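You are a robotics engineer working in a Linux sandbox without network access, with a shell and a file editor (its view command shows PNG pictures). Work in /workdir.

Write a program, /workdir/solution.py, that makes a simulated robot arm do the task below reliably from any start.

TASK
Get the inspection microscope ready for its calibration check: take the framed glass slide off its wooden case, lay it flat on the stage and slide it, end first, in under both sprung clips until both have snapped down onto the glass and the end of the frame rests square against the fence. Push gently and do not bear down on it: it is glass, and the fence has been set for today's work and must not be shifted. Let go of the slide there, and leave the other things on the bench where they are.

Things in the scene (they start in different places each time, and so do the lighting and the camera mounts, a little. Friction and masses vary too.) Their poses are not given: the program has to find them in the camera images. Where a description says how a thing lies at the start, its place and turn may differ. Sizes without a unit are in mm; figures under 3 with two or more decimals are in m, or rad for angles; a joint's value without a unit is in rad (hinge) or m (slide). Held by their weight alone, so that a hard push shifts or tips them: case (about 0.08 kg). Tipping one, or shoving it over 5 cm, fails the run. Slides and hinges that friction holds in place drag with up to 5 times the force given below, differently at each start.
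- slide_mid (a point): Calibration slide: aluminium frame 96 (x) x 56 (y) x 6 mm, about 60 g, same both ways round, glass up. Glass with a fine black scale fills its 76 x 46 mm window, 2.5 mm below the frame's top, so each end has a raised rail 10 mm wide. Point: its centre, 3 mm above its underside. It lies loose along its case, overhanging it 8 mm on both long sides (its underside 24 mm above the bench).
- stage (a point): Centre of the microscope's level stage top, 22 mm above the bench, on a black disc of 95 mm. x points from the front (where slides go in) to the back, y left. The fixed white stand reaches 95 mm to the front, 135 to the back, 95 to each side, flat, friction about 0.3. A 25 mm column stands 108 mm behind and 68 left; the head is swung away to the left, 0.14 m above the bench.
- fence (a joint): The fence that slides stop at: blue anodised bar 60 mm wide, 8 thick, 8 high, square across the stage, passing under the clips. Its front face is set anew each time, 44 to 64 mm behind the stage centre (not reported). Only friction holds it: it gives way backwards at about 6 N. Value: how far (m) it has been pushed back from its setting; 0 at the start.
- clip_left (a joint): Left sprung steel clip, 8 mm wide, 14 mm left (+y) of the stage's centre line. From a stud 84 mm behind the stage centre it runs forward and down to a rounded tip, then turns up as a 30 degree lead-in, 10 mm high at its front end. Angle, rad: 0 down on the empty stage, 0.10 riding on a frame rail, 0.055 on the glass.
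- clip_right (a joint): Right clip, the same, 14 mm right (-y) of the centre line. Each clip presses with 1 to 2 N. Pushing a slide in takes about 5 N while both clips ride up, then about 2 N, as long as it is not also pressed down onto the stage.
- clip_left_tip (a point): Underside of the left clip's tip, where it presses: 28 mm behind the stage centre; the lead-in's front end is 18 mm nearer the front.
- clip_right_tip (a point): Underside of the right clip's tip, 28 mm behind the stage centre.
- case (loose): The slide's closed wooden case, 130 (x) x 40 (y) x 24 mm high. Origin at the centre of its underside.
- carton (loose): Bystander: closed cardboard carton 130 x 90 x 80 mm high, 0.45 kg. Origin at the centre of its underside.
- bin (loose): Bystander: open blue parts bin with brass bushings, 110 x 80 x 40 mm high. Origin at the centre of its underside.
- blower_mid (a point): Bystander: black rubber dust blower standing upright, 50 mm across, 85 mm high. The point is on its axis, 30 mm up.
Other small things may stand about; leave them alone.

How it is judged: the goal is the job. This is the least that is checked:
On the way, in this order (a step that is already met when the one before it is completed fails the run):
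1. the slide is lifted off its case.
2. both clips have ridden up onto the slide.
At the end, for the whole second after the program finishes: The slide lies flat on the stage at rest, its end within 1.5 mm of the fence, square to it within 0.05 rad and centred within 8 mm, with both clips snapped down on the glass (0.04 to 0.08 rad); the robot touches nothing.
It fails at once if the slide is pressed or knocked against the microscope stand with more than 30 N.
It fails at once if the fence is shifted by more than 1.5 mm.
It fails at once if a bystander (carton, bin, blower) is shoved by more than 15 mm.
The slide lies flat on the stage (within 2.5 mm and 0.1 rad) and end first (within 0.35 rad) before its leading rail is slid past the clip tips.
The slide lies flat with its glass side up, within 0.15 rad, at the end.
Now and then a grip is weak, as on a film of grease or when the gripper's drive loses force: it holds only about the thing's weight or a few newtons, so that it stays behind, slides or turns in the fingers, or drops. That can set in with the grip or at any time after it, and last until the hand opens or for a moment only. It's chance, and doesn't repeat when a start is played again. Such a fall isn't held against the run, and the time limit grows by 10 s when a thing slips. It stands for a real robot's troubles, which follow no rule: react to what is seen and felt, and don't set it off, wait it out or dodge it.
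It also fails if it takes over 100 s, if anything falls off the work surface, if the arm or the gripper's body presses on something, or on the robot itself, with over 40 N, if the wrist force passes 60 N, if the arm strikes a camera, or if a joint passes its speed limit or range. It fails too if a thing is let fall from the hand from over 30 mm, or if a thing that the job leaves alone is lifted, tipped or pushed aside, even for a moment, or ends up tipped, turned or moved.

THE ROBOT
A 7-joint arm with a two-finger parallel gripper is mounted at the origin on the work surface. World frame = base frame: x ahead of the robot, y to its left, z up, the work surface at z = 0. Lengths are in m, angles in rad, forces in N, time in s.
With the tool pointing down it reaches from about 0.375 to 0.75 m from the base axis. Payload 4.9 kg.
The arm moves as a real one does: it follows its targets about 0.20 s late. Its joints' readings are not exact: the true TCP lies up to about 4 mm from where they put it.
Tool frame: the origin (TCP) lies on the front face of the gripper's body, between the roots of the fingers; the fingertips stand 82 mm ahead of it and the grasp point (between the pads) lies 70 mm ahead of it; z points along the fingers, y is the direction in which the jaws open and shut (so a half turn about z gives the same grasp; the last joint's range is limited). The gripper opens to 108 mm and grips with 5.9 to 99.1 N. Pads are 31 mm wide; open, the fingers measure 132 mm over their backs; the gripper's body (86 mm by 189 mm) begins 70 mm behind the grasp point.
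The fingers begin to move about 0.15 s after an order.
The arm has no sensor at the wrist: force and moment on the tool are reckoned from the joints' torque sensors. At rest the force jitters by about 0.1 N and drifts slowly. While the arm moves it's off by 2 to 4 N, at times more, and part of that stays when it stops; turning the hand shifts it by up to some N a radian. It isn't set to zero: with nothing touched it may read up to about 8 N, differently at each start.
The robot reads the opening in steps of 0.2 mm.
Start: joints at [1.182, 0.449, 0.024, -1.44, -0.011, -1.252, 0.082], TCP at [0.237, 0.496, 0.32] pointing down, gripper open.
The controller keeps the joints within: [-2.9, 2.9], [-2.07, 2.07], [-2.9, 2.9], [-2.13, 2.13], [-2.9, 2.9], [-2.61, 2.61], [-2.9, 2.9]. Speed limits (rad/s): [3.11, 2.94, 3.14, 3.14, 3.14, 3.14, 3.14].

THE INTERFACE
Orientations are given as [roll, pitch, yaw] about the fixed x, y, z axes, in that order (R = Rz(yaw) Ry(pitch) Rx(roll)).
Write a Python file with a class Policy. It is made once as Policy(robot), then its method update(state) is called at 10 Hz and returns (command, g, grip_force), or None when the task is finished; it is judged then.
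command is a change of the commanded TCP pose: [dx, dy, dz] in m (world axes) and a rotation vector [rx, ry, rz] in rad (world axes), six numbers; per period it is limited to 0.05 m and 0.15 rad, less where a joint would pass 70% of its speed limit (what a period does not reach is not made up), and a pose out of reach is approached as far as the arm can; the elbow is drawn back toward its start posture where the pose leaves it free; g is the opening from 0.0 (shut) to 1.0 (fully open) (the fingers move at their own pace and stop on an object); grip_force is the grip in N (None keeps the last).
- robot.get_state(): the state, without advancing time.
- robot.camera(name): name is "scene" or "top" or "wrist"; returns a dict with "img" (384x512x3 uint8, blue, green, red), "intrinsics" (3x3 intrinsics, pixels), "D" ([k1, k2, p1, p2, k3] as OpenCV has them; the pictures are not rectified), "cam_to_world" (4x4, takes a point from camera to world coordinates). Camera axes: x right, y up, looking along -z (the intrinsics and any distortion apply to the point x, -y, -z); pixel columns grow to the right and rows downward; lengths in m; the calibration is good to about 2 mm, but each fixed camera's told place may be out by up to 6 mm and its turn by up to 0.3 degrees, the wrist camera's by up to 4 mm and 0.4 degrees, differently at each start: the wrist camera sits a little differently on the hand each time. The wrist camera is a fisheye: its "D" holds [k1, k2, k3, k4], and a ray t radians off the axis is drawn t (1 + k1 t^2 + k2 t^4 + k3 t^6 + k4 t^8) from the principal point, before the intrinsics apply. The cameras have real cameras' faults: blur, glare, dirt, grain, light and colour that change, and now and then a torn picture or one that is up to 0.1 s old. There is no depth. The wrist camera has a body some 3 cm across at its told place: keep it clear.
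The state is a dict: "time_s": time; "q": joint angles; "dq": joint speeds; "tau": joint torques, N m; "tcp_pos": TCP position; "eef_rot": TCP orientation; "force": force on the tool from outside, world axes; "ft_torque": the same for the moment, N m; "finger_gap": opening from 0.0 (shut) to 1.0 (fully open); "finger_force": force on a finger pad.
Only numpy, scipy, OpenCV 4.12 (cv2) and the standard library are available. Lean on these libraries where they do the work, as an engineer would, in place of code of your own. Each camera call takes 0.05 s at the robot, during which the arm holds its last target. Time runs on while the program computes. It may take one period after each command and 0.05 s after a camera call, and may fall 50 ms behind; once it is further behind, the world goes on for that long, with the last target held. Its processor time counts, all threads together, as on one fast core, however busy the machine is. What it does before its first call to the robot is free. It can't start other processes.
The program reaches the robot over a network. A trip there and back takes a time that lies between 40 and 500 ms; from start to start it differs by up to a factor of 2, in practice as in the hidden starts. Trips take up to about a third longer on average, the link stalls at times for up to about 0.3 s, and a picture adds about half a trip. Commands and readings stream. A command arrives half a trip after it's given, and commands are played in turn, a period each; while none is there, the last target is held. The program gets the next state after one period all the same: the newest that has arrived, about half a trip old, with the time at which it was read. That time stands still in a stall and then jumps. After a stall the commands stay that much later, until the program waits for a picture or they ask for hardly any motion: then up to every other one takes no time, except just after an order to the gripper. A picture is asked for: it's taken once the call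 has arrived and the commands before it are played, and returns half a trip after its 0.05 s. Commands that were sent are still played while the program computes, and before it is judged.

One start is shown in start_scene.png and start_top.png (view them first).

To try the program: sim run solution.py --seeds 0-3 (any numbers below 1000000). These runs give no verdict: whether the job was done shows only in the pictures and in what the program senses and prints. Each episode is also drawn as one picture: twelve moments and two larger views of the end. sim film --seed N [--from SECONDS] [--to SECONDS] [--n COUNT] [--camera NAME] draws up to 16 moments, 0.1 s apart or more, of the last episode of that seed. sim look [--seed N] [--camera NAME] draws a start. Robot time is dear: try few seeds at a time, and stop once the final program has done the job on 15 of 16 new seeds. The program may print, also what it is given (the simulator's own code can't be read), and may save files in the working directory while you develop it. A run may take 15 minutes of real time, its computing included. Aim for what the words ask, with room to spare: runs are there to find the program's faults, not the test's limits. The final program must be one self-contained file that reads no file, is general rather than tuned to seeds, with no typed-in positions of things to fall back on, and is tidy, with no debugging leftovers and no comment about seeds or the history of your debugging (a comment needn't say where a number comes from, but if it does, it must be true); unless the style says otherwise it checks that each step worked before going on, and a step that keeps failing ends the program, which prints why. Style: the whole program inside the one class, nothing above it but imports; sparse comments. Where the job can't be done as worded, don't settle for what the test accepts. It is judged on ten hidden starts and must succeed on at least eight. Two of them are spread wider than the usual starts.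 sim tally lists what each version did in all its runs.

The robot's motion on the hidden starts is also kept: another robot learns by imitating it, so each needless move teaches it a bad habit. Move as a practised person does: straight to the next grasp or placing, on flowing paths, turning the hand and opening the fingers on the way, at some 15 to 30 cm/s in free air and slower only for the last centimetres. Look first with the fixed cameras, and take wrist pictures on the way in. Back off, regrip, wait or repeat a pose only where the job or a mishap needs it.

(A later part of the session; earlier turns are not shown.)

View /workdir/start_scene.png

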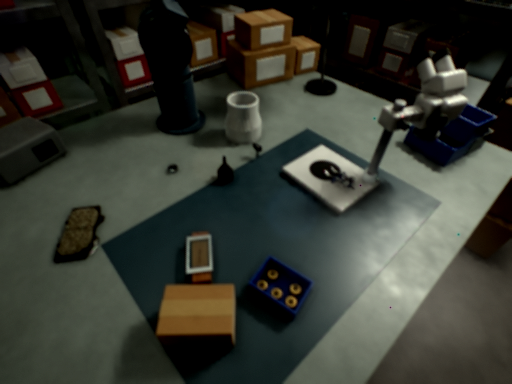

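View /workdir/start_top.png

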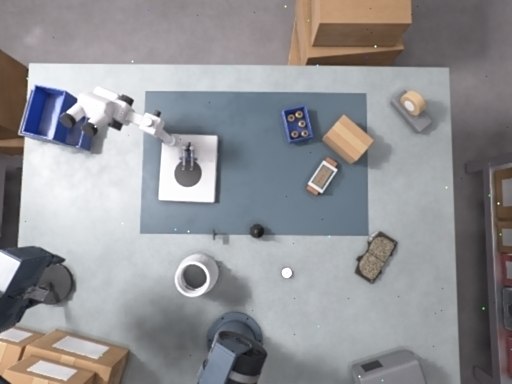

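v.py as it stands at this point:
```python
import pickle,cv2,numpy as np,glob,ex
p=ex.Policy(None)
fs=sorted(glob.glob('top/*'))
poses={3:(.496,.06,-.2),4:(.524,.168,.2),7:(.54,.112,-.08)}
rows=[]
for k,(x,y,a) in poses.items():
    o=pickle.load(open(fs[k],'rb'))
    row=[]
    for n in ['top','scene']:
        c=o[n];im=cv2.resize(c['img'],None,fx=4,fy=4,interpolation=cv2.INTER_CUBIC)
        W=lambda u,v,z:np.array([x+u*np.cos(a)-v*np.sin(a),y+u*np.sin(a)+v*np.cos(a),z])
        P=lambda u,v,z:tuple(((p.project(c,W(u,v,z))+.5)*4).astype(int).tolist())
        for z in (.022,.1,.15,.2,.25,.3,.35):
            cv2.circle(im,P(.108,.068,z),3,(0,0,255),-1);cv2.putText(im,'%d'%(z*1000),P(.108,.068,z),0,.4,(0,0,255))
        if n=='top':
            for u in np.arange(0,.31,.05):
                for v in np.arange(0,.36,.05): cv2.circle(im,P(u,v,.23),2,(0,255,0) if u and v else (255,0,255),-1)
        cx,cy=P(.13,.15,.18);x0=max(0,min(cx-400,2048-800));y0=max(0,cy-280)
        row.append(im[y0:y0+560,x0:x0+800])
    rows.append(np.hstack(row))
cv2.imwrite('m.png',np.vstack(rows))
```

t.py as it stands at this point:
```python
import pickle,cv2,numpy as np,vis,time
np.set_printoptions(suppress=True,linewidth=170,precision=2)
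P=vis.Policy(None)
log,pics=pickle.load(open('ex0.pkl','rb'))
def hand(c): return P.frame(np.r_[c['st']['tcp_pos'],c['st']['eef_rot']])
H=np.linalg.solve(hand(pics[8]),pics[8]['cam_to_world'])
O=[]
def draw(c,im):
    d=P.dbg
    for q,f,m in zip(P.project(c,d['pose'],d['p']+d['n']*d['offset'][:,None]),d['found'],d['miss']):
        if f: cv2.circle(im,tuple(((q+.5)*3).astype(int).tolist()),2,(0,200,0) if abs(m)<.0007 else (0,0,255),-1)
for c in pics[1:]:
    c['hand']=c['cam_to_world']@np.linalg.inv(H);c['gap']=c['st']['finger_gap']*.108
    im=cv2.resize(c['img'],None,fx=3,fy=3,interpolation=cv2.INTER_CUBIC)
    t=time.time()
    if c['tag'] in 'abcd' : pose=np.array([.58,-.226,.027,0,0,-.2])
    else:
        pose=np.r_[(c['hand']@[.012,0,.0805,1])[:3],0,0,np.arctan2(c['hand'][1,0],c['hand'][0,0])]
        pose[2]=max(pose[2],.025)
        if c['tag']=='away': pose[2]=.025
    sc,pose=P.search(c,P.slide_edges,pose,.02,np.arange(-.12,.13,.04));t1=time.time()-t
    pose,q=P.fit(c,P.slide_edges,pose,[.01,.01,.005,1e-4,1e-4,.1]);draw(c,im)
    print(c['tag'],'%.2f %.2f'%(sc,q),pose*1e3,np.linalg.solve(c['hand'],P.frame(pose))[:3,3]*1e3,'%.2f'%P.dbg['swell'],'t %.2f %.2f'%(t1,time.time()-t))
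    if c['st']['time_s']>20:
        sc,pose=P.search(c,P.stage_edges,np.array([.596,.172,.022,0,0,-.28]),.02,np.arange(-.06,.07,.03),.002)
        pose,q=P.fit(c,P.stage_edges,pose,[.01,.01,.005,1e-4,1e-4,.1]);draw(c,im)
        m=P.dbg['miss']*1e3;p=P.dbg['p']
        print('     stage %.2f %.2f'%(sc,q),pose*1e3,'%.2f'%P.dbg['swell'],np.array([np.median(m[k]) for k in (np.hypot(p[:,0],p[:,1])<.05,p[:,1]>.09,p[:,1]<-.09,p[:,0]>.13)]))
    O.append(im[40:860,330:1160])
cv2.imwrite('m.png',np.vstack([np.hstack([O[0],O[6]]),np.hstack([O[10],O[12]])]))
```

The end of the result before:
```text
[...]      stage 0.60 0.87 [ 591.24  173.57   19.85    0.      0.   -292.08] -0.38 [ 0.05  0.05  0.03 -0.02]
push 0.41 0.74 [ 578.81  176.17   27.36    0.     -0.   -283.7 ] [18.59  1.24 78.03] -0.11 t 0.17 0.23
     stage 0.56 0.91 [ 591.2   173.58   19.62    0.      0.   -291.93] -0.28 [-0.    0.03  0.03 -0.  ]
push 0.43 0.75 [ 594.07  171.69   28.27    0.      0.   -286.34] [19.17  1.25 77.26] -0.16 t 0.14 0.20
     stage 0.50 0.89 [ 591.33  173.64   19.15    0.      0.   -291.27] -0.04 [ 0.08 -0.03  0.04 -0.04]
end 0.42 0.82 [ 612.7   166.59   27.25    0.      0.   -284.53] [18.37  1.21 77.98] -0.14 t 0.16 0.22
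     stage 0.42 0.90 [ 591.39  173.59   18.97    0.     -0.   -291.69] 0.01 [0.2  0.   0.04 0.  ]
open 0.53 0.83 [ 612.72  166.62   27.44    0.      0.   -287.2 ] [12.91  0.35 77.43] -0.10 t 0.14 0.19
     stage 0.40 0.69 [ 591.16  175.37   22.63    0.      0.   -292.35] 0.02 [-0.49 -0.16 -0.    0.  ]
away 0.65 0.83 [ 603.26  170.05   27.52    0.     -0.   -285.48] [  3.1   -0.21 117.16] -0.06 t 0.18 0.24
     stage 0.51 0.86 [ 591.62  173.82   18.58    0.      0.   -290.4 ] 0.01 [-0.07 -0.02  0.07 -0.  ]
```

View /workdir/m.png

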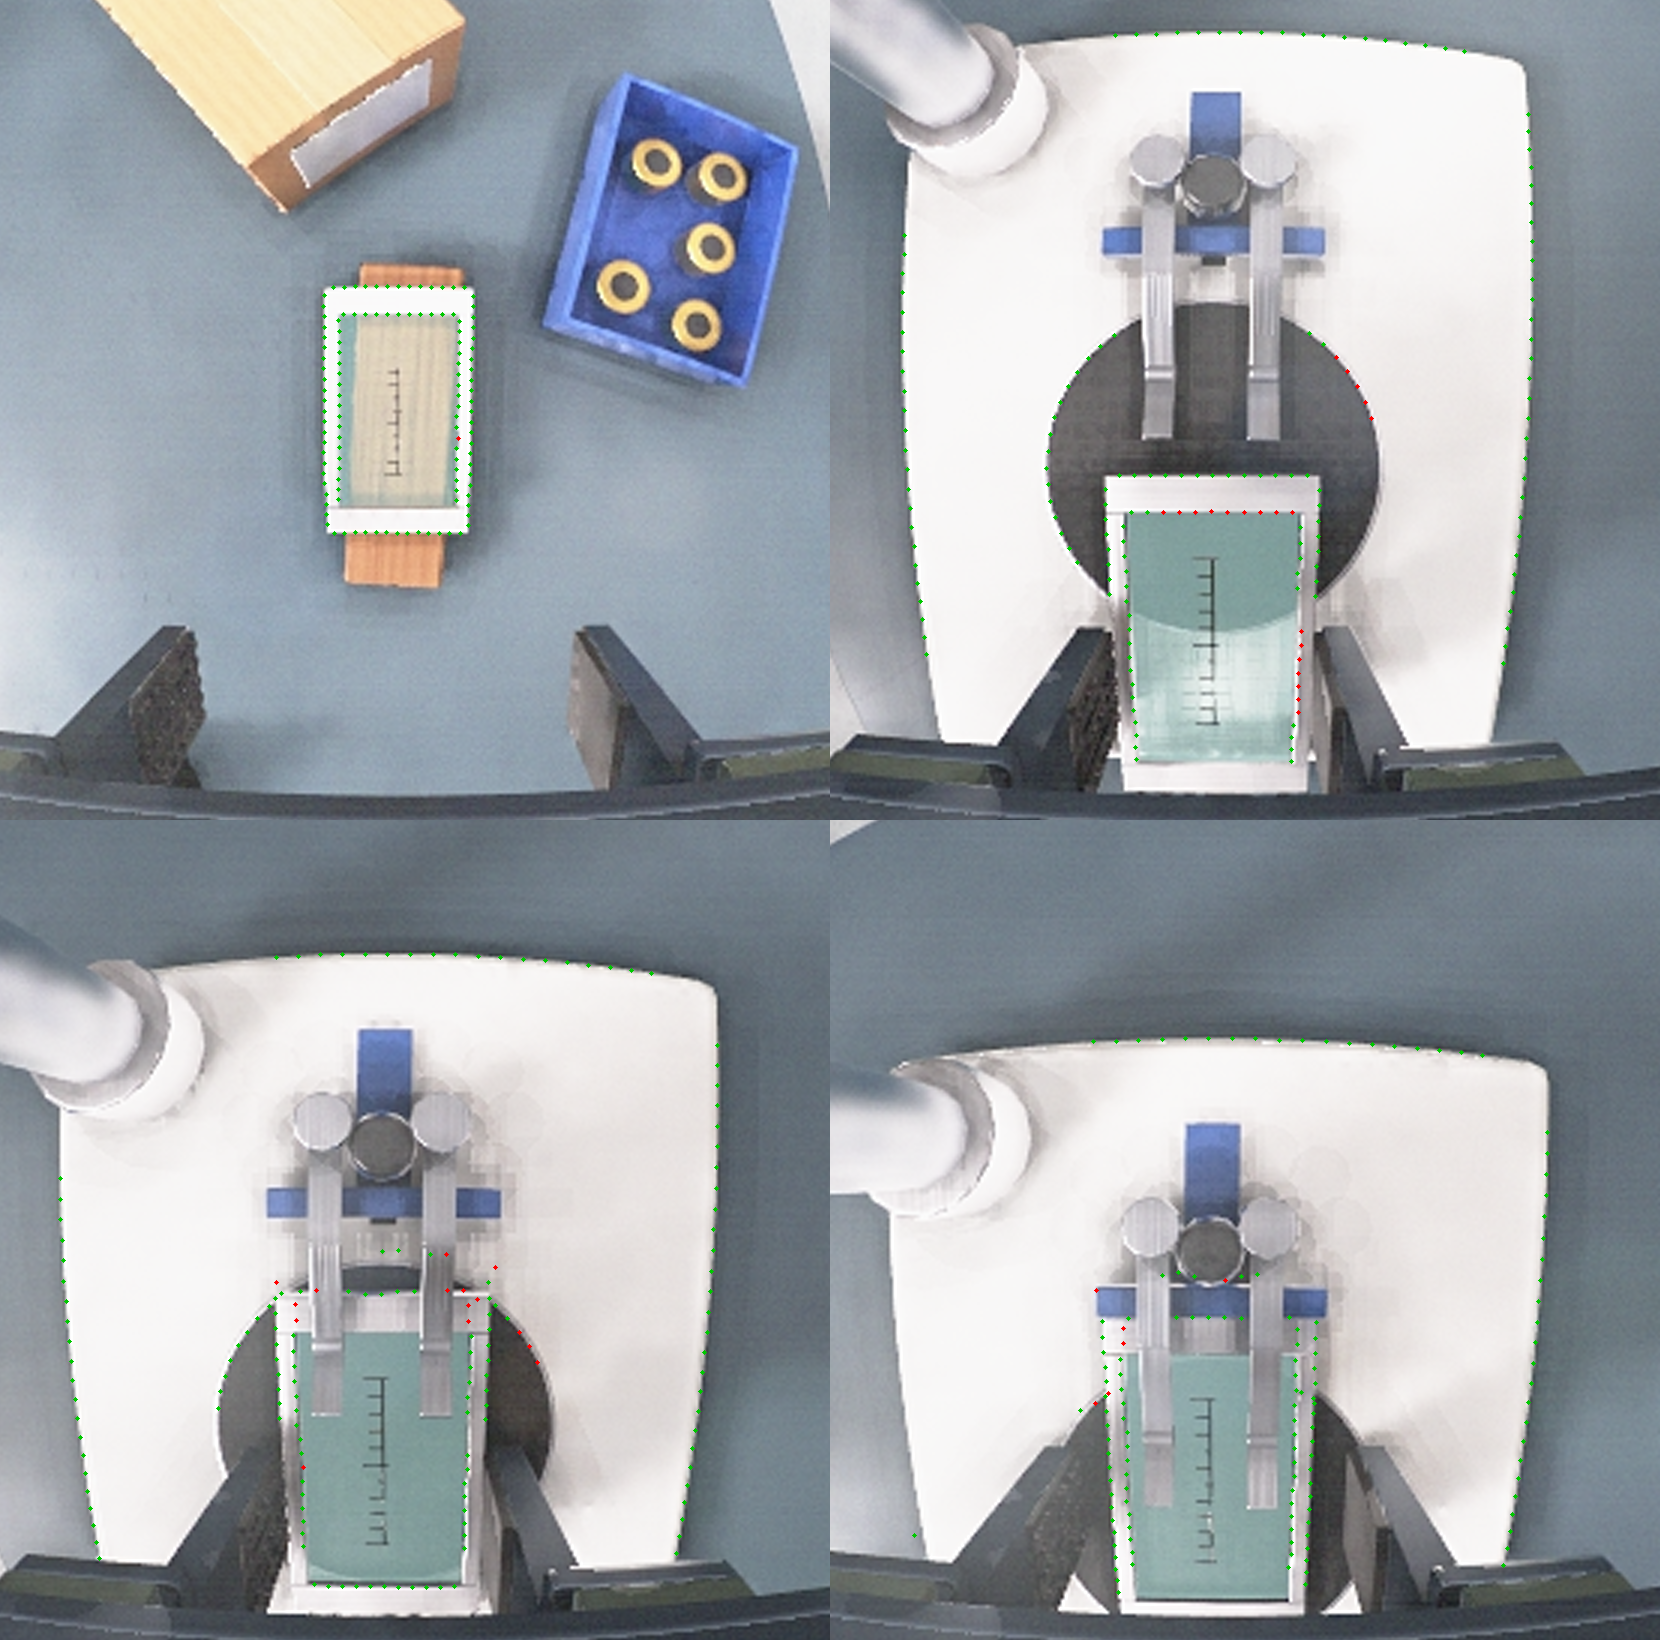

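```bash
cd /workdir; cat > v.py <<'E'
import pickle,cv2,numpy as np,vis
from scipy.signal import find_peaks
from scipy.ndimage import gaussian_filter1d as gf
np.set_printoptions(suppress=True,linewidth=170,precision=2)
P=vis.Policy(None)
log,pics=pickle.load(open('ex0.pkl','rb'))
pose=np.array([.5914,.1736,.020,0,0,-.2918])
s=np.arange(-.11,.14,.0001)
def pk(c,ax,lo,hi,z):
    t=np.linspace(lo,hi,15)/1e3
    v=P.sample(c,pose,P.grid(t,s,z/1e3)).mean(0) if ax=='y' else P.sample(c,pose,P.grid(s,t,z/1e3)).mean(1)
    g=gf(v,4,axis=0,order=1)*10;m=np.linalg.norm(g,axis=1);k=find_peaks(m,height=25)[0]
    print(ax,lo,hi,z,' '.join('%.1f(%+d)'%(s[i]*1e3,m[i]*np.sign(g[i].sum())) for i in k))
c=pics[8]
pk(c,'y',-8,-2,6);pk(c,'y',-28,-18,6);pk(c,'y',-3,3,0);pk(c,'y',22,27,2);pk(c,'y',64,68,8);pk(c,'x',-6,6,6);pk(c,'x',22,27,8);pk(c,'x',-27,-22,8);pk(c,'x',-60,-50,0)
c=pics[14];pk(c,'x',-6,6,6);pk(c,'y',10,30,6)
O=[P.sample(pics[i],pose,P.grid(np.arange(.11,-.1,-.0002),np.arange(.055,-.055,-.0002),.006)).astype(np.uint8) for i in (8,12,14)]
cv2.imwrite('m.png',np.hstack(O))
E
python3 v.py
```

View /workdir/m.png

```text
y -8 -2 6 -92.0(+144) -47.7(-137) -30.1(+165) 27.1(-212) 45.7(+172) 91.3(-129)
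y -28 -18 6 -92.0(+133) -43.3(-54) -30.0(+138) -26.6(+37) -25.4(-55) -2.3(-62) -1.2(+61) 22.3(+91) 24.4(+27) 26.8(-228) 37.4(+42) 40.6(+56) 91.2(-143)
y -3 3 0 -94.7(+117) -49.0(-141) -30.6(+75) 28.3(-70) 48.0(+198) 94.5(-170)
y 22 27 2 -93.9(+104) -42.4(-73) -19.3(+78) -11.1(-74) 9.6(+90) 18.2(-86) 40.1(+74) 41.1(+72) 93.6(-118)
y 64 68 8 -91.4(+128) -31.3(-72) -23.8(-26) -19.6(+88) -10.8(-108) 9.9(+130) 18.6(-118) 22.4(+26) 29.7(+144) 90.2(-123)
x -6 6 6 -107.9(-30) -97.3(+199) -87.2(-46) -72.7(-25) -62.8(-41) -61.6(+40) -58.0(-48) -56.8(+32) -47.6(-54) -22.4(-28) -21.3(+40) -9.0(+109) 0.7(-194) 47.4(+141) 49.1(+36) 57.9(-71) 60.3(+63) 61.9(-37) 69.3(-28) 72.8(+26) 91.1(-33) 110.6(+95) 131.6(-175)
x 22 27 8 -108.8(+66) -107.3(-37) -96.2(+119) -87.1(-44) -85.8(+37) -73.4(-25) -71.4(-42) -35.0(+34) -32.8(+27) -9.7(-86) -8.7(+91) 0.9(-227) 39.1(+72) 40.3(+73) 61.4(-82) 69.0(+104) 130.7(-141)
x -27 -22 8 -107.4(+55) -105.9(-33) -95.6(+156) -85.7(-27) -42.0(-29) -8.3(+79) 1.4(-151) 41.1(+60) 54.8(-25) 61.3(-84) 69.1(+54) 130.1(-110)
x -60 -50 0 -92.3(+34) -86.5(+29) 134.5(-109)
x -6 6 6 -75.0(+47) -60.7(+183) -45.9(-167) -38.1(+170) -28.2(-148) -26.1(+32) -14.1(-31) -12.7(+34) 36.3(-25) 37.5(+31) 59.7(-48) 67.8(+31) 69.6(-33) 86.1(-42) 110.8(+151) 134.1(-132)
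y 10 30 6 -92.0(+125) -46.3(-42) -45.2(-37) -43.8(-29) -41.8(-27) -28.4(+132) -23.4(-77) -10.6(-27) -0.9(-52) 0.4(+38) 23.9(+70) 28.6(-150) 44.1(+30) 45.3(+29) 92.1(-99)
```

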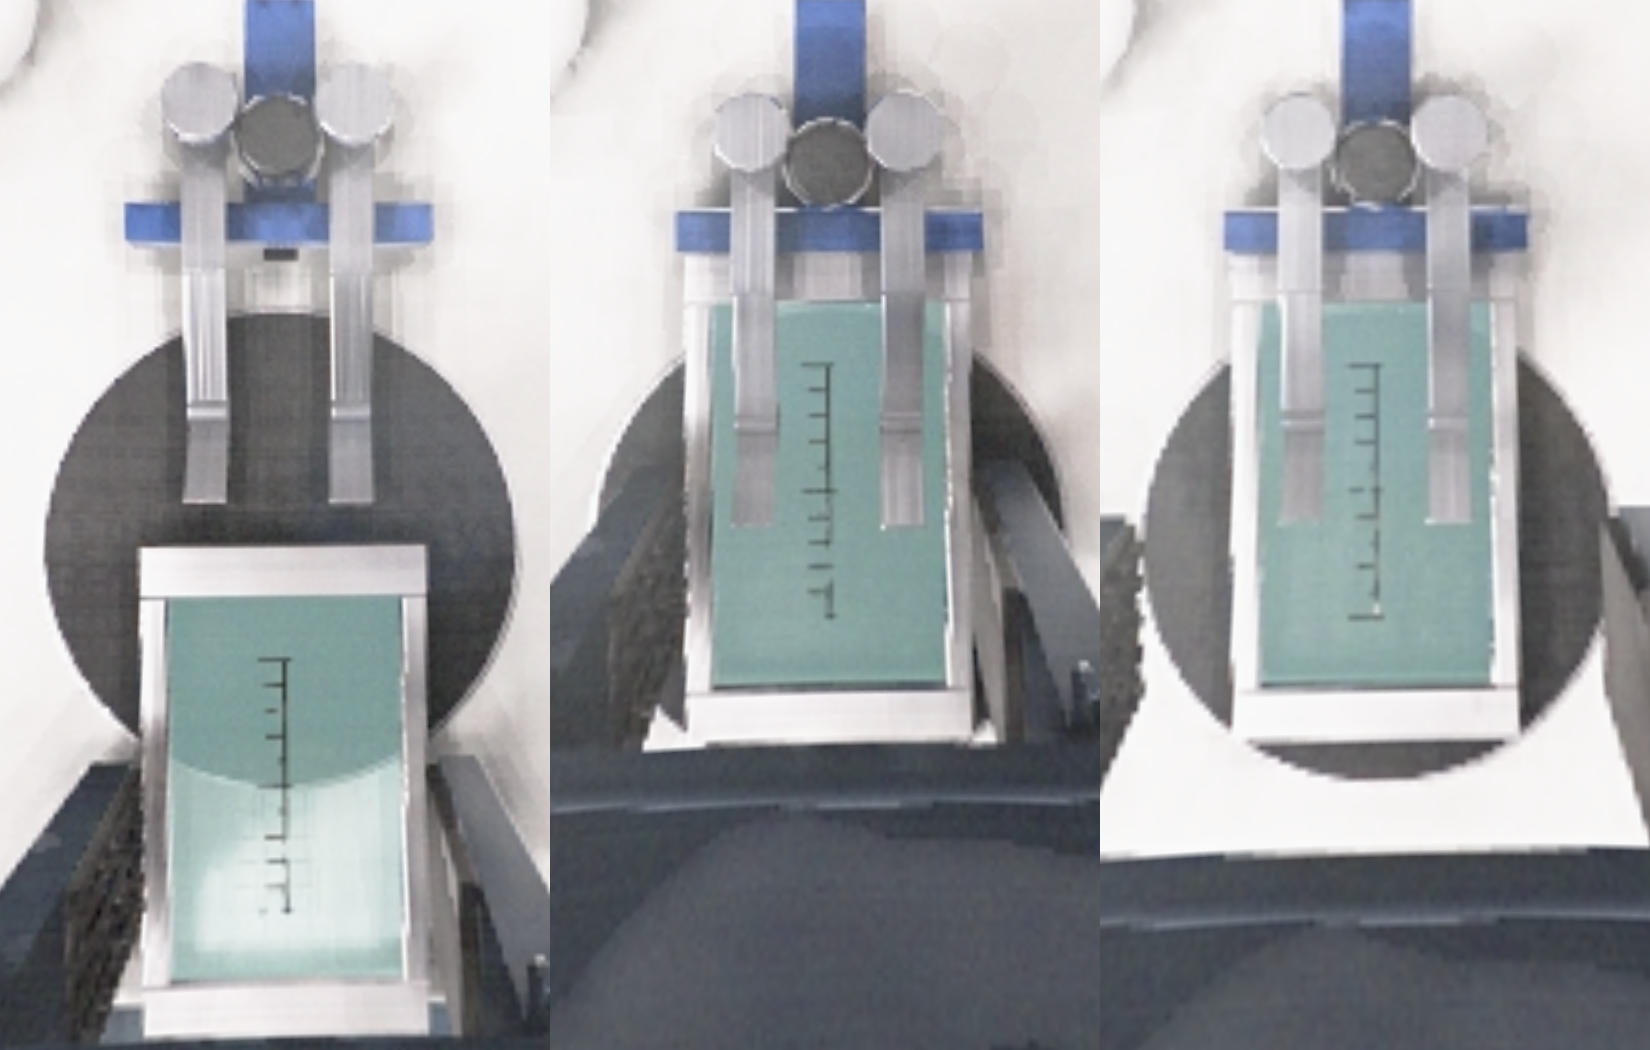

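```bash
cd /workdir; cat > solution.py <<'E'
import cv2
import numpy as np
from scipy.ndimage import convolve1d, gaussian_filter1d, map_coordinates
from scipy.optimize import least_squares
from scipy.spatial.transform import Rotation


class Policy:
    """Poses are [x, y, z, roll, pitch, yaw]. The hand's pose is that of its fingertips, z up."""

    TOOL = np.array([[1, 0, 0, 0], [0, -1, 0, 0], [0, 0, -1, .082], [0, 0, 0, 1.]])
    STROKE, OPEN, GRIP = .108, .074, 25.
    STAGE_TOP, CASE_TOP = .022, .024
    HALF_LENGTH, HALF_WIDTH, HALF_THICK = .048, .028, .003
    TIP_BELOW_MID = .001
    LOOK_HEIGHT = .07
    LEVEL = [.01, .01, .004, 1e-5, 1e-5, .1]
    LOOSE = [.01, .01, .01, .3, .3, .1]
    MAP_X, MAP_Y, MAP_STEP = (.2, .86), (-.6, .5), .003

    class Failed(Exception):
        pass

    def __init__(self, robot):
        self.robot = robot
        self.slide_edges = np.vstack([self.outline(.048, .028), self.outline(.038, .023) * [1, 1, 1, -1, -1]])
        self.slide_edges[:, 2] = self.HALF_THICK
        a = np.radians(np.r_[35:126:6, -125:-34:6])
        self.stage_edges = np.vstack([
            np.c_[.0475 * np.cos(a), .0475 * np.sin(a), 0 * a, -np.cos(a), -np.sin(a)],
            self.edge((.075, .0928), (-.06, .0928), .006),
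            self.edge((-.06, -.0928), (.115, -.0928), .006),
            self.edge((.1328, -.075), (.1328, .03), .006)])
        self.opening = self.STROKE
        self.target = None
        self.steps = self.job()

    def update(self, state):
        self.state = state
        self.tool = self.frame(np.r_[state['tcp_pos'], state['eef_rot']])
        self.hand = self.pose(self.tool @ self.TOOL)
        self.force = np.array(state['force'])
        self.gap = state['finger_gap'] * self.STROKE
        if self.target is None:
            self.target = self.hand
        try:
            goal = next(self.steps)
        except StopIteration:
            return None
        except self.Failed as why:
            print('Stopped:', why)
            return None
        old, new = self.frame(self.target) @ self.TOOL, self.frame(goal) @ self.TOOL
        self.target = goal
        turn = Rotation.from_matrix(new[:3, :3] @ old[:3, :3].T).as_rotvec()
        return np.r_[new[:3, 3] - old[:3, 3], turn], self.opening / self.STROKE, self.GRIP

    # The job

    def job(self):
        self.survey()
        yield from self.approach()
        for _ in range(6):
            if self.slide is None:
                yield from self.find_slide()
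            lined_up = self.lined_up()
            if ((yield from self.grasp())
                    and (lined_up or (yield from self.carry()) and (yield from self.lay_down()))
                    and (yield from self.push_home())
                    and (yield from self.let_go())):
                return
        raise self.Failed('the slide keeps slipping out of the grip')

    def survey(self):
        def stand(x, y):
            return (abs(x - .02) < .115) * (abs(y) < .095) * (np.hypot(x, y) > .0475)

        def slide(x, y):
            case = .3 * (abs(x) < .065) * (abs(y) < .02)
            return np.maximum(case, (abs(x) < .048) * (abs(y) < .028) * (1 - .6 * (abs(x) < .038) * (abs(y) < .023)))

        for _ in range(4):
            cam = self.robot.camera('top')
            a, self.stage = self.match(cam, stand, self.STAGE_TOP, .13, .005, np.arange(-.8, .81, .05))
            b, self.guess = self.match(cam, slide, self.CASE_TOP + self.HALF_THICK, .054, .003, np.arange(-1.5, 1.6, .1))
            if min(a, b) > .55:
                break
        else:
            raise self.Failed('the top camera does not show both the microscope and the slide')
        self.case, self.slide, self.sighted = self.guess, None, False
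        self.map_obstacles(cam)
        self.mount = np.linalg.solve(self.frame(self.hand), self.robot.camera('wrist')['cam_to_world'])

    def approach(self):
        goal = self.upright(self.guess, self.LOOK_HEIGHT)
        head = self.place(self.stage, np.array([[.108, .068, 0], [.08, .2, 0], [.08, .28, 0]]))

        def room(path):
            apart = np.linalg.norm(path[:, None, :2] - head[:, :2], axis=2).min(1)
            return np.minimum(apart - .17, np.hypot(path[:, 0], path[:, 1]) - .385)

        def worst(path):
            return min(0, room(path).min() - min(0, *room(path[[0, -1]])))

        path = max(self.arcs(self.target, goal), key=worst)
        path[:, 2] = goal[2] + (path[0, 2] - goal[2]) * np.cos(np.linspace(0, np.pi / 2, len(path)))
        self.opening = self.OPEN
        yield from self.glide(path, .28, 7)

    def find_slide(self):
        self.opening = self.OPEN
        for attempt in range(4):
            view = self.upright(self.guess, self.LOOK_HEIGHT + .02 * attempt)
            view[2] = max(view[2], .097)
            if np.linalg.norm(view[:3] - self.target[:3]) > .005:
                yield from self.glide([np.r_[self.target[:2], view[2], self.target[3:]], view], .18)
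            cam = yield from self.look()
            if self.sighted or attempt:
                slide = self.find_fallen(cam)
            else:
                slide = self.locate(cam, self.slide_edges, self.guess, .024, .16, self.LEVEL, .6)
            if slide is not None:
                break
        else:
            raise self.Failed('the slide is not to be seen')
        if not self.sighted:
            self.shift = np.r_[slide[:2] - self.guess[:2], 0, 0, 0, 0]
            self.stage = self.stage + self.shift
            self.stage[2] += slide[2] - self.guess[2]
            self.case, self.sighted = slide, True
        self.slide = slide

    def find_fallen(self, cam):
        starts = [self.search(cam, self.slide_edges, np.r_[self.guess[:2], z, 0, 0, self.target[5]], .11,
                              np.arange(-1.5, 1.6, .1), .002) for z in (.004, .025)]
        return self.locate(cam, self.slide_edges, max(starts, key=lambda s: s[0])[1], .006, .08, self.LEVEL, .5)

    def lined_up(self):
        x, y, z, roll, pitch, yaw = self.relative(self.stage, self.slide)
        return -.05 < x < .025 and abs(y) < .008 and abs(yaw) < .12 and max(abs(roll), abs(pitch)) < .06 and abs(z) < .008

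    def grasp(self):
        goal = self.upright(self.slide, -self.TIP_BELOW_MID)
        goal[2] = self.CASE_TOP + .002 if abs(goal[2] - .026) < .008 else .002
        self.opening = self.OPEN
        above = self.target[2] - goal[2] > .03
        path = [goal + [0, 0, .025, 0, 0, 0], goal] if above else [goal]
        if not (yield from self.glide(path, [.14, .06][-len(path):], stop=self.pressed(2, 12))):
            raise self.Failed('the fingers hit something beside the slide')
        yield from self.wait(2)
        self.opening = 0.
        yield from self.wait(20, lambda: self.state['finger_force'] > .7 * self.GRIP or self.dropped())
        self.held = self.relative(self.target, self.slide)
        if abs(self.gap - 2 * self.HALF_WIDTH) > .003:
            return self.lost('the fingers did not close on the slide', self.slide)
        return True

    def carry(self):
        goal = self.offset(self.stage, [-.05, 0, .017])
        corners = self.grid(np.linspace(-.048, .048, 5), np.linspace(-.04, .04, 5)).reshape(-1, 3)

        def clear(path):
            points = np.vstack([self.place(p, corners) for p in path[1:]]) - self.shift[:3]
            cells = (points[:, :2] - [self.MAP_X[0], self.MAP_Y[0]]) / self.MAP_STEP
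            return (map_coordinates(self.free, cells.T, order=1, mode='nearest').min() > .012
                    and np.hypot(path[:, 0], path[:, 1]).min() > min(.38, np.hypot(*path[0, :2]), np.hypot(*goal[:2])) - 1e-6)

        arcs = self.arcs(self.target, goal)
        low = next(filter(clear, arcs[:7]), None)
        path = arcs[0] if low is None else low
        path[:, 2] = .118 if low is None else .056
        speeds = [.12] + [.25] * (len(path) - 1) + [.12]
        if (yield from self.glide([*path, goal], speeds, stop=self.dropped)):
            return True
        return self.lost('the slide fell out of the fingers', self.hand)

    def lay_down(self):
        seen = yield from self.inspect(self.compose(self.target, self.held), .03)
        if self.dropped():
            return self.lost('the slide fell out of the fingers', self.hand)
        if not seen:
            raise self.Failed('the slide cannot be made out over the stage')
        height = self.target[2] - (self.slide[2] - self.HALF_THICK - self.stage[2])
        goal = self.holding_at(.004)
        goal[2] = height + .0015
        loads = []
        yield from self.glide([goal], .04, 4, lambda: loads.append(self.force[2]))
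        yield from self.wait(2)
        while self.force[2] < np.median(loads) + 3.5:
            if self.dropped():
                return self.lost('the slide fell out of the fingers', self.hand)
            if self.hand[2] < height - .004 or len(loads) > 80:
                raise self.Failed('the stage is not felt where it was seen')
            loads.append(np.median(loads))
            z = np.clip(self.hand[2] - .0008, self.target[2] - .00025, self.target[2])
            yield np.r_[goal[:2], z, goal[3:]]
        yield np.r_[goal[:2], self.hand[2] + .0003, goal[3:]]
        self.slide = self.compose(self.target, self.held)
        return True

    def push_home(self):
        for _ in range(4):
            if self.distance() > .006:
                if not (yield from self.glide([self.holding_at(self.fence - .004)], .025, 4, self.resisted(16))):
                    yield from self.glide([np.r_[self.hand[:2], self.target[2:]]], .05, 2)
            expected = self.compose(self.target, self.held)
            if not (yield from self.inspect(expected, .065)):
                raise self.Failed('the slide cannot be made out on the stage')
            if np.linalg.norm((self.slide - expected)[:2]) > .003 and self.held[0] < -.003:
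                print('The slide slipped in the fingers; gripping it anew.')
                yield from self.release()
                return False
            if self.distance() < .006:
                yield from self.glide([self.holding_at(self.fence + .0008)], .008, 3)
                yield from self.wait(3)
                return True
        raise self.Failed('the slide does not go in under the clips')

    def let_go(self):
        yield from self.release()
        if not (yield from self.inspect(self.offset(self.stage, [self.fence - self.HALF_LENGTH, 0, self.HALF_THICK]), .02)):
            raise self.Failed('the slide cannot be made out on the stage')
        _, side, _, _, _, skew = self.relative(self.stage, self.slide)
        report = f'{self.distance() * 1e3:.1f} mm from the fence, {side * 1e3:.1f} mm off centre, {skew:.3f} rad askew'
        if self.distance() > .0008 or abs(side) > .005 or abs(skew) > .03:
            print('Not home yet:', report)
            return False
        print('Done:', report)
        yield from self.glide([self.offset(self.target, [0, 0, .02]), self.offset(self.target, [-.04, 0, .06])], .15)
        return True

    def release(self):
        self.opening = self.OPEN
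        yield from self.wait(3)

    def lost(self, why, near):
        print(f'Trying again: {why}.')
        self.guess = np.r_[near[:2], self.CASE_TOP + self.HALF_THICK, 0, 0, near[5]]
        self.slide = None
        return False

    def dropped(self):
        return self.gap < 2 * self.HALF_WIDTH - .006

    def distance(self):
        return self.fence - self.relative(self.stage, self.slide)[0] - self.HALF_LENGTH

    def holding_at(self, end):
        """The hand's pose, at its present height, that puts the slide's leading end at x = end on the stage."""
        slide = self.offset(self.stage, [end - self.HALF_LENGTH, 0, 0])
        hand = self.pose(self.frame(slide) @ np.linalg.inv(self.frame(self.held)))
        return np.r_[hand[:2], self.target[2], 0, 0, hand[5]]

    # Motion

    def glide(self, poses, speeds, blend=5, stop=lambda: False):
        path = np.vstack([self.target, *poses])
        legs = np.diff(path, axis=0)
        spans = np.maximum(np.linalg.norm(legs[:, :3], axis=1) / speeds, np.linalg.norm(legs[:, 3:], axis=1) / .9)
        times = np.r_[0, np.cumsum(spans)] * 10
        ticks = np.arange(-blend, times[-1] + blend + 1)
        track = np.stack([np.interp(ticks, times, column) for column in path.T], 1)
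        window = np.hanning(blend + 2)[1:-1]
        track = convolve1d(track, window / window.sum(), axis=0, mode='nearest')
        for pose in track[1:][abs(np.diff(track, axis=0)).max(1) > 1e-9]:
            if stop():
                return False
            yield pose
        return True

    def wait(self, periods, until=lambda: False):
        for _ in range(periods):
            if until():
                return
            yield self.target

    def pressed(self, axis, limit):
        start = self.force[axis]
        return lambda: self.force[axis] - start > limit

    def resisted(self, limit):
        start, ahead = self.force, self.frame(self.stage)[:3, 0]
        return lambda: (start - self.force) @ ahead > limit

    @staticmethod
    def arcs(a, b):
        """Paths from a to b: the straight one, then ever more bowed ones to either side."""
        s = np.linspace(0, 1, 25)[:, None]
        side = np.r_[a[1] - b[1], b[0] - a[0], 0, 0, 0, 0]
        return [a + (b - a) * s + side * bow * 4 * s * (1 - s) for bow in (0, .06, -.06, .12, -.12, .18, -.18, .24, -.24)]

    # Geometry

    @staticmethod
    def frame(pose):
        T = np.eye(4)
        T[:3, :3] = Rotation.from_euler('xyz', pose[3:6]).as_matrix()
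        T[:3, 3] = pose[:3]
        return T

    @staticmethod
    def pose(T):
        return np.r_[T[:3, 3], Rotation.from_matrix(T[:3, :3]).as_euler('xyz')]

    @staticmethod
    def upright(pose, rise):
        return np.r_[pose[:2], pose[2] + rise, 0, 0, pose[5]]

    @staticmethod
    def grid(xs, ys, z=0.):
        return np.stack(np.broadcast_arrays(xs[:, None], ys[None], z), -1)

    def compose(self, a, b):
        return self.pose(self.frame(a) @ self.frame(b))

    def relative(self, a, b):
        return self.pose(np.linalg.solve(self.frame(a), self.frame(b)))

    def place(self, pose, points):
        T = self.frame(pose)
        return points @ T[:3, :3].T + T[:3, 3]

    def within(self, pose, points):
        T = self.frame(pose)
        return (points - T[:3, 3]) @ T[:3, :3]

    def offset(self, pose, point):
        return np.r_[self.place(pose, np.array(point)), pose[3:]]

    @staticmethod
    def edge(a, b, step=.004):
        """Rows [x, y, z, nx, ny] along a to b; the normal points to the right, the darker side."""
        along = np.subtract(b, a)
        length = np.linalg.norm(along)
        points = np.linspace(a, b, int(length / step) + 1)
        return np.c_[points, np.tile([0, along[1] / length, -along[0] / length], (len(points), 1))]

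    def outline(self, x, y):
        u, v = x - .003, y - .003
        return np.vstack([self.edge((x, -v), (x, v)), self.edge((u, y), (-u, y)),
                          self.edge((-x, v), (-x, -v)), self.edge((-u, -y), (u, -y))])

    # Vision

    def look(self):
        yield from self.wait(2)
        cam = dict(self.robot.camera('wrist'))
        cam['hand'] = self.pose(cam['cam_to_world'] @ np.linalg.inv(self.mount))
        cam['gap'] = max(self.opening, 2 * self.HALF_WIDTH)
        return cam

    def inspect(self, expected, reach):
        """Measure the stage, the fence and the slide in one wrist picture."""
        for _ in range(3):
            cam = yield from self.look()
            stage = self.locate(cam, self.stage_edges, self.stage, .024, .08, self.LEVEL, .5, .002)
            if stage is None:
                continue
            fence = self.find_fence(cam, stage)
            slide = self.locate(cam, self.slide_edges, expected, reach, .04, self.LEVEL, .4)
            if fence is not None and slide is not None:
                self.stage, self.fence, self.slide = stage, fence, slide
                self.held = self.relative(cam['hand'], slide)
                return True
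        return False

    def find_fence(self, cam, stage):
        xs = np.arange(.034, .082, .0001)
        ys = np.linspace(.021, .028, 8)
        view = self.sample(cam, stage, self.grid(xs, np.r_[ys, -ys], .008)).mean(1)
        slope = gaussian_filter1d(view[:, 0] - view[:, 2], 7, order=1) * 10
        band = slope[:-80] - slope[80:]
        front = xs[band.argmax()]
        return front if band.max() > 12 and .041 < front < .067 else None

    def project(self, cam, pose, points):
        T = np.linalg.solve(cam['cam_to_world'], self.frame(pose))
        p = (points @ T[:3, :3].T + T[:3, 3]) * [1, -1, -1]
        r = np.hypot(p[..., 0], p[..., 1]) + 1e-12
        D, K = cam['D'], np.asarray(cam['intrinsics'])
        if len(D) == 4:
            t = np.arctan2(r, p[..., 2])
            t = t * np.polyval([*D[::-1], 1], t * t)
        else:
            t = r / p[..., 2]
            t = t * np.polyval([D[4], D[1], D[0], 1], t * t)
        return p[..., :2] * (t / r)[..., None] * np.diag(K)[:2] + K[:2, 2]

    def sample(self, cam, pose, points):
        uv = self.project(cam, pose, points).astype(np.float32)
        flat = cv2.remap(cam['img'].astype(np.float32), uv.reshape(len(uv), -1, 2), None, cv2.INTER_LINEAR,
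                         borderMode=cv2.BORDER_REPLICATE)
        return flat.reshape(*uv.shape[:-1], 3)

    @staticmethod
    def whiteness(view):
        b, g, r = np.moveaxis(view, -1, 0)
        return 1.3 * np.minimum(np.minimum(b, g), r) - .3 * np.maximum(np.maximum(b, g), r)

    def bench(self, z, step):
        return self.grid(np.arange(*self.MAP_X, step), np.arange(*self.MAP_Y, step), z)

    def match(self, cam, shape, z, half, step, yaws):
        points = self.bench(z, step)
        view = self.sample(cam, np.zeros(6), points).mean(2)
        n = int(half / step)
        u, v = np.mgrid[-n:n + 1, -n:n + 1] * step
        best = -1, None
        for yaw in yaws:
            c, s = np.cos(yaw), np.sin(yaw)
            template = cv2.GaussianBlur(shape(u * c + v * s, v * c - u * s).astype(np.float32), (0, 0), .7)
            _, score, _, (j, i) = cv2.minMaxLoc(cv2.matchTemplate(view, template, cv2.TM_CCOEFF_NORMED))
            if score > best[0]:
                best = score, np.r_[points[i + n, j + n], 0, 0, yaw]
        return best

    def map_obstacles(self, cam):
        points = self.bench(.03, self.MAP_STEP)
        view = cv2.blur(self.sample(cam, np.zeros(6), points), (3, 3)) + 5
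        ground = cv2.medianBlur(view.clip(0, 255).astype(np.uint8), 51)
        tint = np.log(view[..., 0] / view[..., 2])
        thing = (abs(np.log(view.sum(2) / ground.sum(2))) > .3) | (abs(tint - np.median(tint)) > .45)
        for pose, middle, half in ((self.stage, .02, (.135, .115)), (self.case, 0, (.085, .04))):
            thing &= (abs(self.within(pose, points)[..., :2] - [middle, 0]) > half).any(2)
        thing = cv2.morphologyEx(thing.astype(np.uint8), cv2.MORPH_OPEN, np.ones((4, 4)))
        self.free = cv2.distanceTransform(1 - thing, cv2.DIST_L2, 5) * self.MAP_STEP

    def unhidden(self, cam, pose, points):
        """Which points the gripper's body and fingers leave in the wrist camera's view."""
        eye = self.mount[:3, 3]
        ray = self.place(self.relative(cam['hand'], pose), points) - eye
        x, y = np.moveaxis(eye[:2] - ray[..., :2] * eye[2] / ray[..., 2:], -1, 0)
        out = abs(y) - cam['gap'] / 2
        return (x > -.044) & ~((x < .018) & (out > -.002) & (out < .02 - .5 * x))

    def locate(self, cam, edges, near, reach, turn, spread, share, step=.001):
        _, pose = self.search(cam, edges, near, reach, np.arange(-turn, turn + .01, .04), step)
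        pose, matched = self.fit(cam, edges, pose, spread)
        return pose if matched > share else None

    def search(self, cam, edges, near, reach, turns, step):
        n, m = int(abs(edges[:, :2]).max() / step) + 2, int(reach / step)
        i, j = np.rint(edges[:, :2] / step).astype(int).T + n
        normals = np.zeros((2 * n + 1, 2 * n + 1, 2), np.float32)
        normals[i, j] = -edges[:, 3:] / len(edges)
        axis = np.arange(-n - m, n + m + 1) * step
        points = self.grid(axis, axis, edges[0, 2])
        view = self.whiteness(cv2.GaussianBlur(self.sample(cam, near, points), (0, 0), .8))
        view[~self.unhidden(cam, near, points)] = np.nan
        best = -1, near
        for turn in turns:
            turned = cv2.warpAffine(view, cv2.getRotationMatrix2D((n + m, n + m), -np.degrees(turn), 1), view.shape,
                                    borderMode=cv2.BORDER_REPLICATE)
            slope = np.nan_to_num(np.dstack([cv2.Sobel(turned, -1, 0, 1), cv2.Sobel(turned, -1, 1, 0)]))
            slope /= np.hypot(slope[..., :1], slope[..., 1:]) + 60
            _, score, _, (j, i) = cv2.minMaxLoc(cv2.matchTemplate(slope, normals, cv2.TM_CCORR))
            if score > best[0]:
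                best = score, self.offset(near + [0, 0, 0, 0, 0, turn], [(i - m) * step, (j - m) * step, 0])
        return best

    def fit(self, cam, edges, pose, spread):
        """Refine a pose on the edges seen; a seventh unknown is how far bright areas bleed outward."""
        prior, spread, x = np.r_[pose, 0], np.r_[spread, .0002], np.zeros(7)
        edges = edges[self.unhidden(cam, pose, edges[:, :3])]
        if len(edges) < 20:
            return pose, 0.
        p, across = edges[:, :3], edges[:, [3, 4, 2]] * [1, 1, 0]
        along = np.cross(across, [0, 0, 1])
        s, i = np.linspace(-.005, .005, 51), np.arange(len(p))
        strips = p[:, None, None] + across[:, None, None] * s[:, None, None] + along[:, None, None] * s[15:36:5, None]
        for reach in (.003, .0018, .0013):
            pose = (prior + x * spread)[:6]
            fall = -5 * gaussian_filter1d(self.whiteness(self.sample(cam, pose, strips).mean(2)), 2, axis=1, order=1)
            peak = (fall > np.roll(fall, 1, 1)) & (fall >= np.roll(fall, -1, 1)) & (abs(s) < reach) & (fall > 6)
            k = np.clip((fall * peak * np.exp(-.5 * (s / reach) ** 2)).argmax(1), 1, len(s) - 2)
            lo, mid, hi = fall[i, k - 1], fall[i, k], fall[i, k + 1]
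            found = peak[i, k]
            shift = found * (s[k] + .0001 * (hi - lo) / np.maximum(2 * mid - lo - hi, 1e-6))
            weight = found * mid / (abs(mid) + 25)
            uv = self.project(cam, pose, p)
            normal = (self.project(cam, pose, p + along * .001) - uv)[:, ::-1] * [1, -1]
            normal *= .001 / (normal * (self.project(cam, pose, p + across * .001) - uv)).sum(1, keepdims=True)

            def miss(x):
                q = prior + x * spread
                return ((self.project(cam, q, p) - uv) * normal).sum(1) + q[6] - shift

            def cost(x):
                e = miss(x) / .0003
                return np.r_[weight * e / (1 + e * e / 2) ** .35, x]

            x = least_squares(cost, x, method='lm', xtol=1e-3, ftol=1e-3).x
        return (prior + x * spread)[:6], np.mean(found & (abs(miss(x)) < .0007))
E
cat > t.py <<'E'
import pickle,cv2,numpy as np,solution,time,glob
np.set_printoptions(suppress=True,linewidth=170,precision=2)
cv2.setNumThreads(1)
class Rb:
    def camera(s,n): return s.o['top']
r=Rb();O=[]
for f in sorted(glob.glob('top/*')):
    r.o=pickle.load(open(f,'rb'));P=solution.Policy(r);P.hand=np.zeros(6)
    m=P.match
    def mm(*a):
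        x=m(*a);print('%.2f'%x[0],x[1][[0,1,5]],end=' ');return x
    P.match=mm
    t=time.process_time();P.survey();print('%.2f'%(time.process_time()-t))
    v=P.sample(r.o['top'],np.zeros(6),P.bench(.03,.003));v[P.free==0,2]=255
    O.append(v[::-1,::-1])
cv2.imwrite('m.png',np.vstack([np.hstack(O[i:i+4]) for i in range(0,12,4)]))
log,pics=pickle.load(open('ex0.pkl','rb'))
def hand(c): return P.frame(np.r_[c['st']['tcp_pos'],c['st']['eef_rot']])@P.TOOL
P.mount=np.linalg.solve(hand(pics[8]),pics[8]['cam_to_world'])
for c in pics[1:]:
    c['hand']=P.pose(c['cam_to_world']@np.linalg.inv(P.mount));c['gap']=c['st']['finger_gap']*.108
    t=time.time()
    if c['tag'] in 'abcd' : pose=np.array([.58,-.226,.027,0,0,-.2])
    else:
        pose=P.offset(c['hand'],[.012,0,.002])
        if c['tag']=='away': pose[2]=.025
    sc,pose=P.search(c,P.slide_edges,pose,.05,np.arange(-.12,.13,.04),.001);t1=time.time()-t
    pose,q=P.fit(c,P.slide_edges,pose,P.LEVEL);sl=pose
    print(c['tag'],'%.2f %.2f'%(sc,q),pose*1e3,P.relative(c['hand'],pose)*1e3,'t %.2f %.2f'%(t1,time.time()-t))
    if c['st']['time_s']>20:
        sc,pose=P.search(c,P.stage_edges,np.array([.596,.172,.022,0,0,-.28]),.02,np.arange(-.06,.07,.03),.002)
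        pose,q=P.fit(c,P.stage_edges,pose,P.LEVEL)
        print('     stage %.2f %.2f'%(sc,q),pose*1e3,P.find_fence(c,pose),P.relative(pose,sl)*1e3+[48,0,-3,0,0,0])
E
OMP_NUM_THREADS=1 python3 t.py
```

View /workdir/m.png

```text
0.90 [ 0.56  0.04 -0.2 ] 0.91 [ 0.41 -0.28 -0.6 ] 0.13
0.89 [ 0.6   0.03 -0.3 ] 0.85 [ 0.51 -0.3   0.1 ] 0.12
0.75 [ 0.63  0.03 -0.15] 0.89 [ 0.55 -0.14  0.5 ] 0.12
0.85 [ 0.5   0.06 -0.2 ] 0.84 [ 0.55 -0.15  0.7 ] 0.12
0.76 [0.53 0.17 0.2 ] 0.80 [ 0.6  -0.12  0.5 ] 0.11
0.84 [ 0.54  0.1  -0.3 ] 0.89 [ 0.41 -0.15 -0.3 ] 0.12
0.83 [ 0.62  0.06 -0.1 ] 0.88 [ 0.52 -0.27 -0.2 ] 0.11
0.89 [ 0.54  0.11 -0.1 ] 0.92 [ 0.43 -0.1   0.4 ] 0.12
0.81 [ 0.64  0.04 -0.25] 0.91 [ 0.46 -0.1   0.1 ] 0.12
0.79 [ 0.57  0.23 -0.25] 0.93 [ 0.53 -0.28 -0.6 ] 0.12
0.80 [0.6  0.14 0.  ] 0.87 [ 0.37 -0.28 -0.2 ] 0.12
0.88 [ 0.58  0.05 -0.25] 0.87 [ 0.59 -0.21  0.6 ] 0.11
a 0.82 0.99 [ 577.21 -227.92   28.95    0.     -0.   -208.22] [ 67.74  -3.28 -88.98  -0.17  -0.71  -9.53] t 0.13 0.17
b 0.81 1.00 [ 576.72 -228.03   30.02    0.     -0.   -206.22] [ 36.77  -2.58 -38.     0.21   0.38  -6.28] t 0.13 0.16
c 0.82 0.97 [ 576.27 -227.9    28.56    0.     -0.   -204.6 ] [  8.68  -2.58 -19.4    0.07  -0.12  -4.58] t 0.13 0.16
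d 0.74 0.97 [ 576.28 -228.1    29.33    0.      0.   -206.91] [ 8.79 -2.81  3.93  0.03 -0.17 -6.89] t 0.13 0.17
grip 0.50 0.93 [ 576.53 -226.37   29.41   -0.02   -0.05 -204.88] [ 8.65 -1.07  3.91 -0.    0.   -4.85] t 0.13 0.16
up 0.50 0.91 [ 576.34 -226.2   121.04    0.08    0.73 -206.86] [ 8.61 -0.96  3.75  0.01 -0.   -6.83] t 0.13 0.16
hover 0.48 0.81 [ 546.57  185.22   37.4     0.3    -0.68 -287.47] [ 8.61 -1.08  3.85 -0.01 -0.   -7.47] t 0.13 0.16
     stage 0.84 1.00 [ 591.34  173.31   23.69    0.      0.   -291.28] 0.06040000000000076 [ 1.7  -1.45 10.7   0.3  -0.68  3.81]
down 0.48 0.90 [ 546.43  185.     27.56    0.03   -0.51 -282.87] [ 8.64 -1.22  4.19 -0.   -0.   -2.82] t 0.13 0.16
     stage 0.84 1.00 [ 591.24  173.21   23.72    0.      0.   -291.6 ] 0.06040000000000076 [ 1.69 -1.59  0.84  0.03 -0.51  8.74]
push 0.44 0.84 [ 558.39  182.08   28.4     0.83   -0.19 -288.11] [ 8.75 -1.12  4.9  -0.   -0.01 -7.47] t 0.13 0.17
     stage 0.82 1.00 [ 591.28  173.23   23.58    0.      0.   -291.92] 0.06040000000000076 [13.96 -0.99  1.82  0.83 -0.19  3.82]
push 0.41 0.82 [ 569.29  179.08   28.5    -0.05    3.18 -288.97] [ 8.63 -1.08  5.07  0.03  0.   -8.63] t 0.13 0.17
     stage 0.79 0.98 [ 591.39  173.22   23.5     0.      0.   -292.11] 0.06040000000000076 [25.15 -0.75  2.   -0.05  3.18  3.13]
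push 0.41 0.81 [ 584.26  174.59   28.4     1.15   -1.45 -285.91] [ 8.95 -1.18  4.88 -0.01 -0.01 -5.26] t 0.13 0.16
     stage 0.71 0.88 [ 591.83  173.12   23.46    0.     -0.   -290.6 ] 0.06000000000000075 [40.33 -0.77  1.94  1.15 -1.45  4.69]
end 0.40 0.86 [ 603.1   169.49   26.99   -1.77    9.64 -285.74] [ 8.34 -1.07  3.66  0.05  0.01 -5.6 ] t 0.13 0.15
     stage 0.57 0.81 [ 592.44  173.02   23.56    0.     -0.   -291.33] 0.05930000000000073 [59.23 -0.32  0.43 -1.77  9.64  5.59]
open 0.61 0.90 [ 603.13  169.48   26.93   -0.26   -0.19 -286.96] [ 2.91 -0.26  4.07 -0.    0.   -6.75] t 0.13 0.16
     stage 0.51 0.88 [ 592.56  173.03   23.56    0.      0.   -291.92] 0.059200000000000724 [59.14 -0.36  0.37 -0.26 -0.19  4.96]
away 0.71 0.90 [ 603.33  170.02   27.66   -0.34    0.29 -285.19] [  3.18   0.2  -35.02   0.     0.    -5.26] t 0.13 0.16
     stage 0.61 0.84 [ 592.66  173.36   24.09    0.     -0.   -291.08] 0.05930000000000073 [59.17 -0.14  0.57 -0.34  0.29  5.89]
[ WARN:0@2.147] global loadsave.cpp:1063 imwrite_ Unsupported depth image for selected encoder is fallbacked to CV_8U.
```

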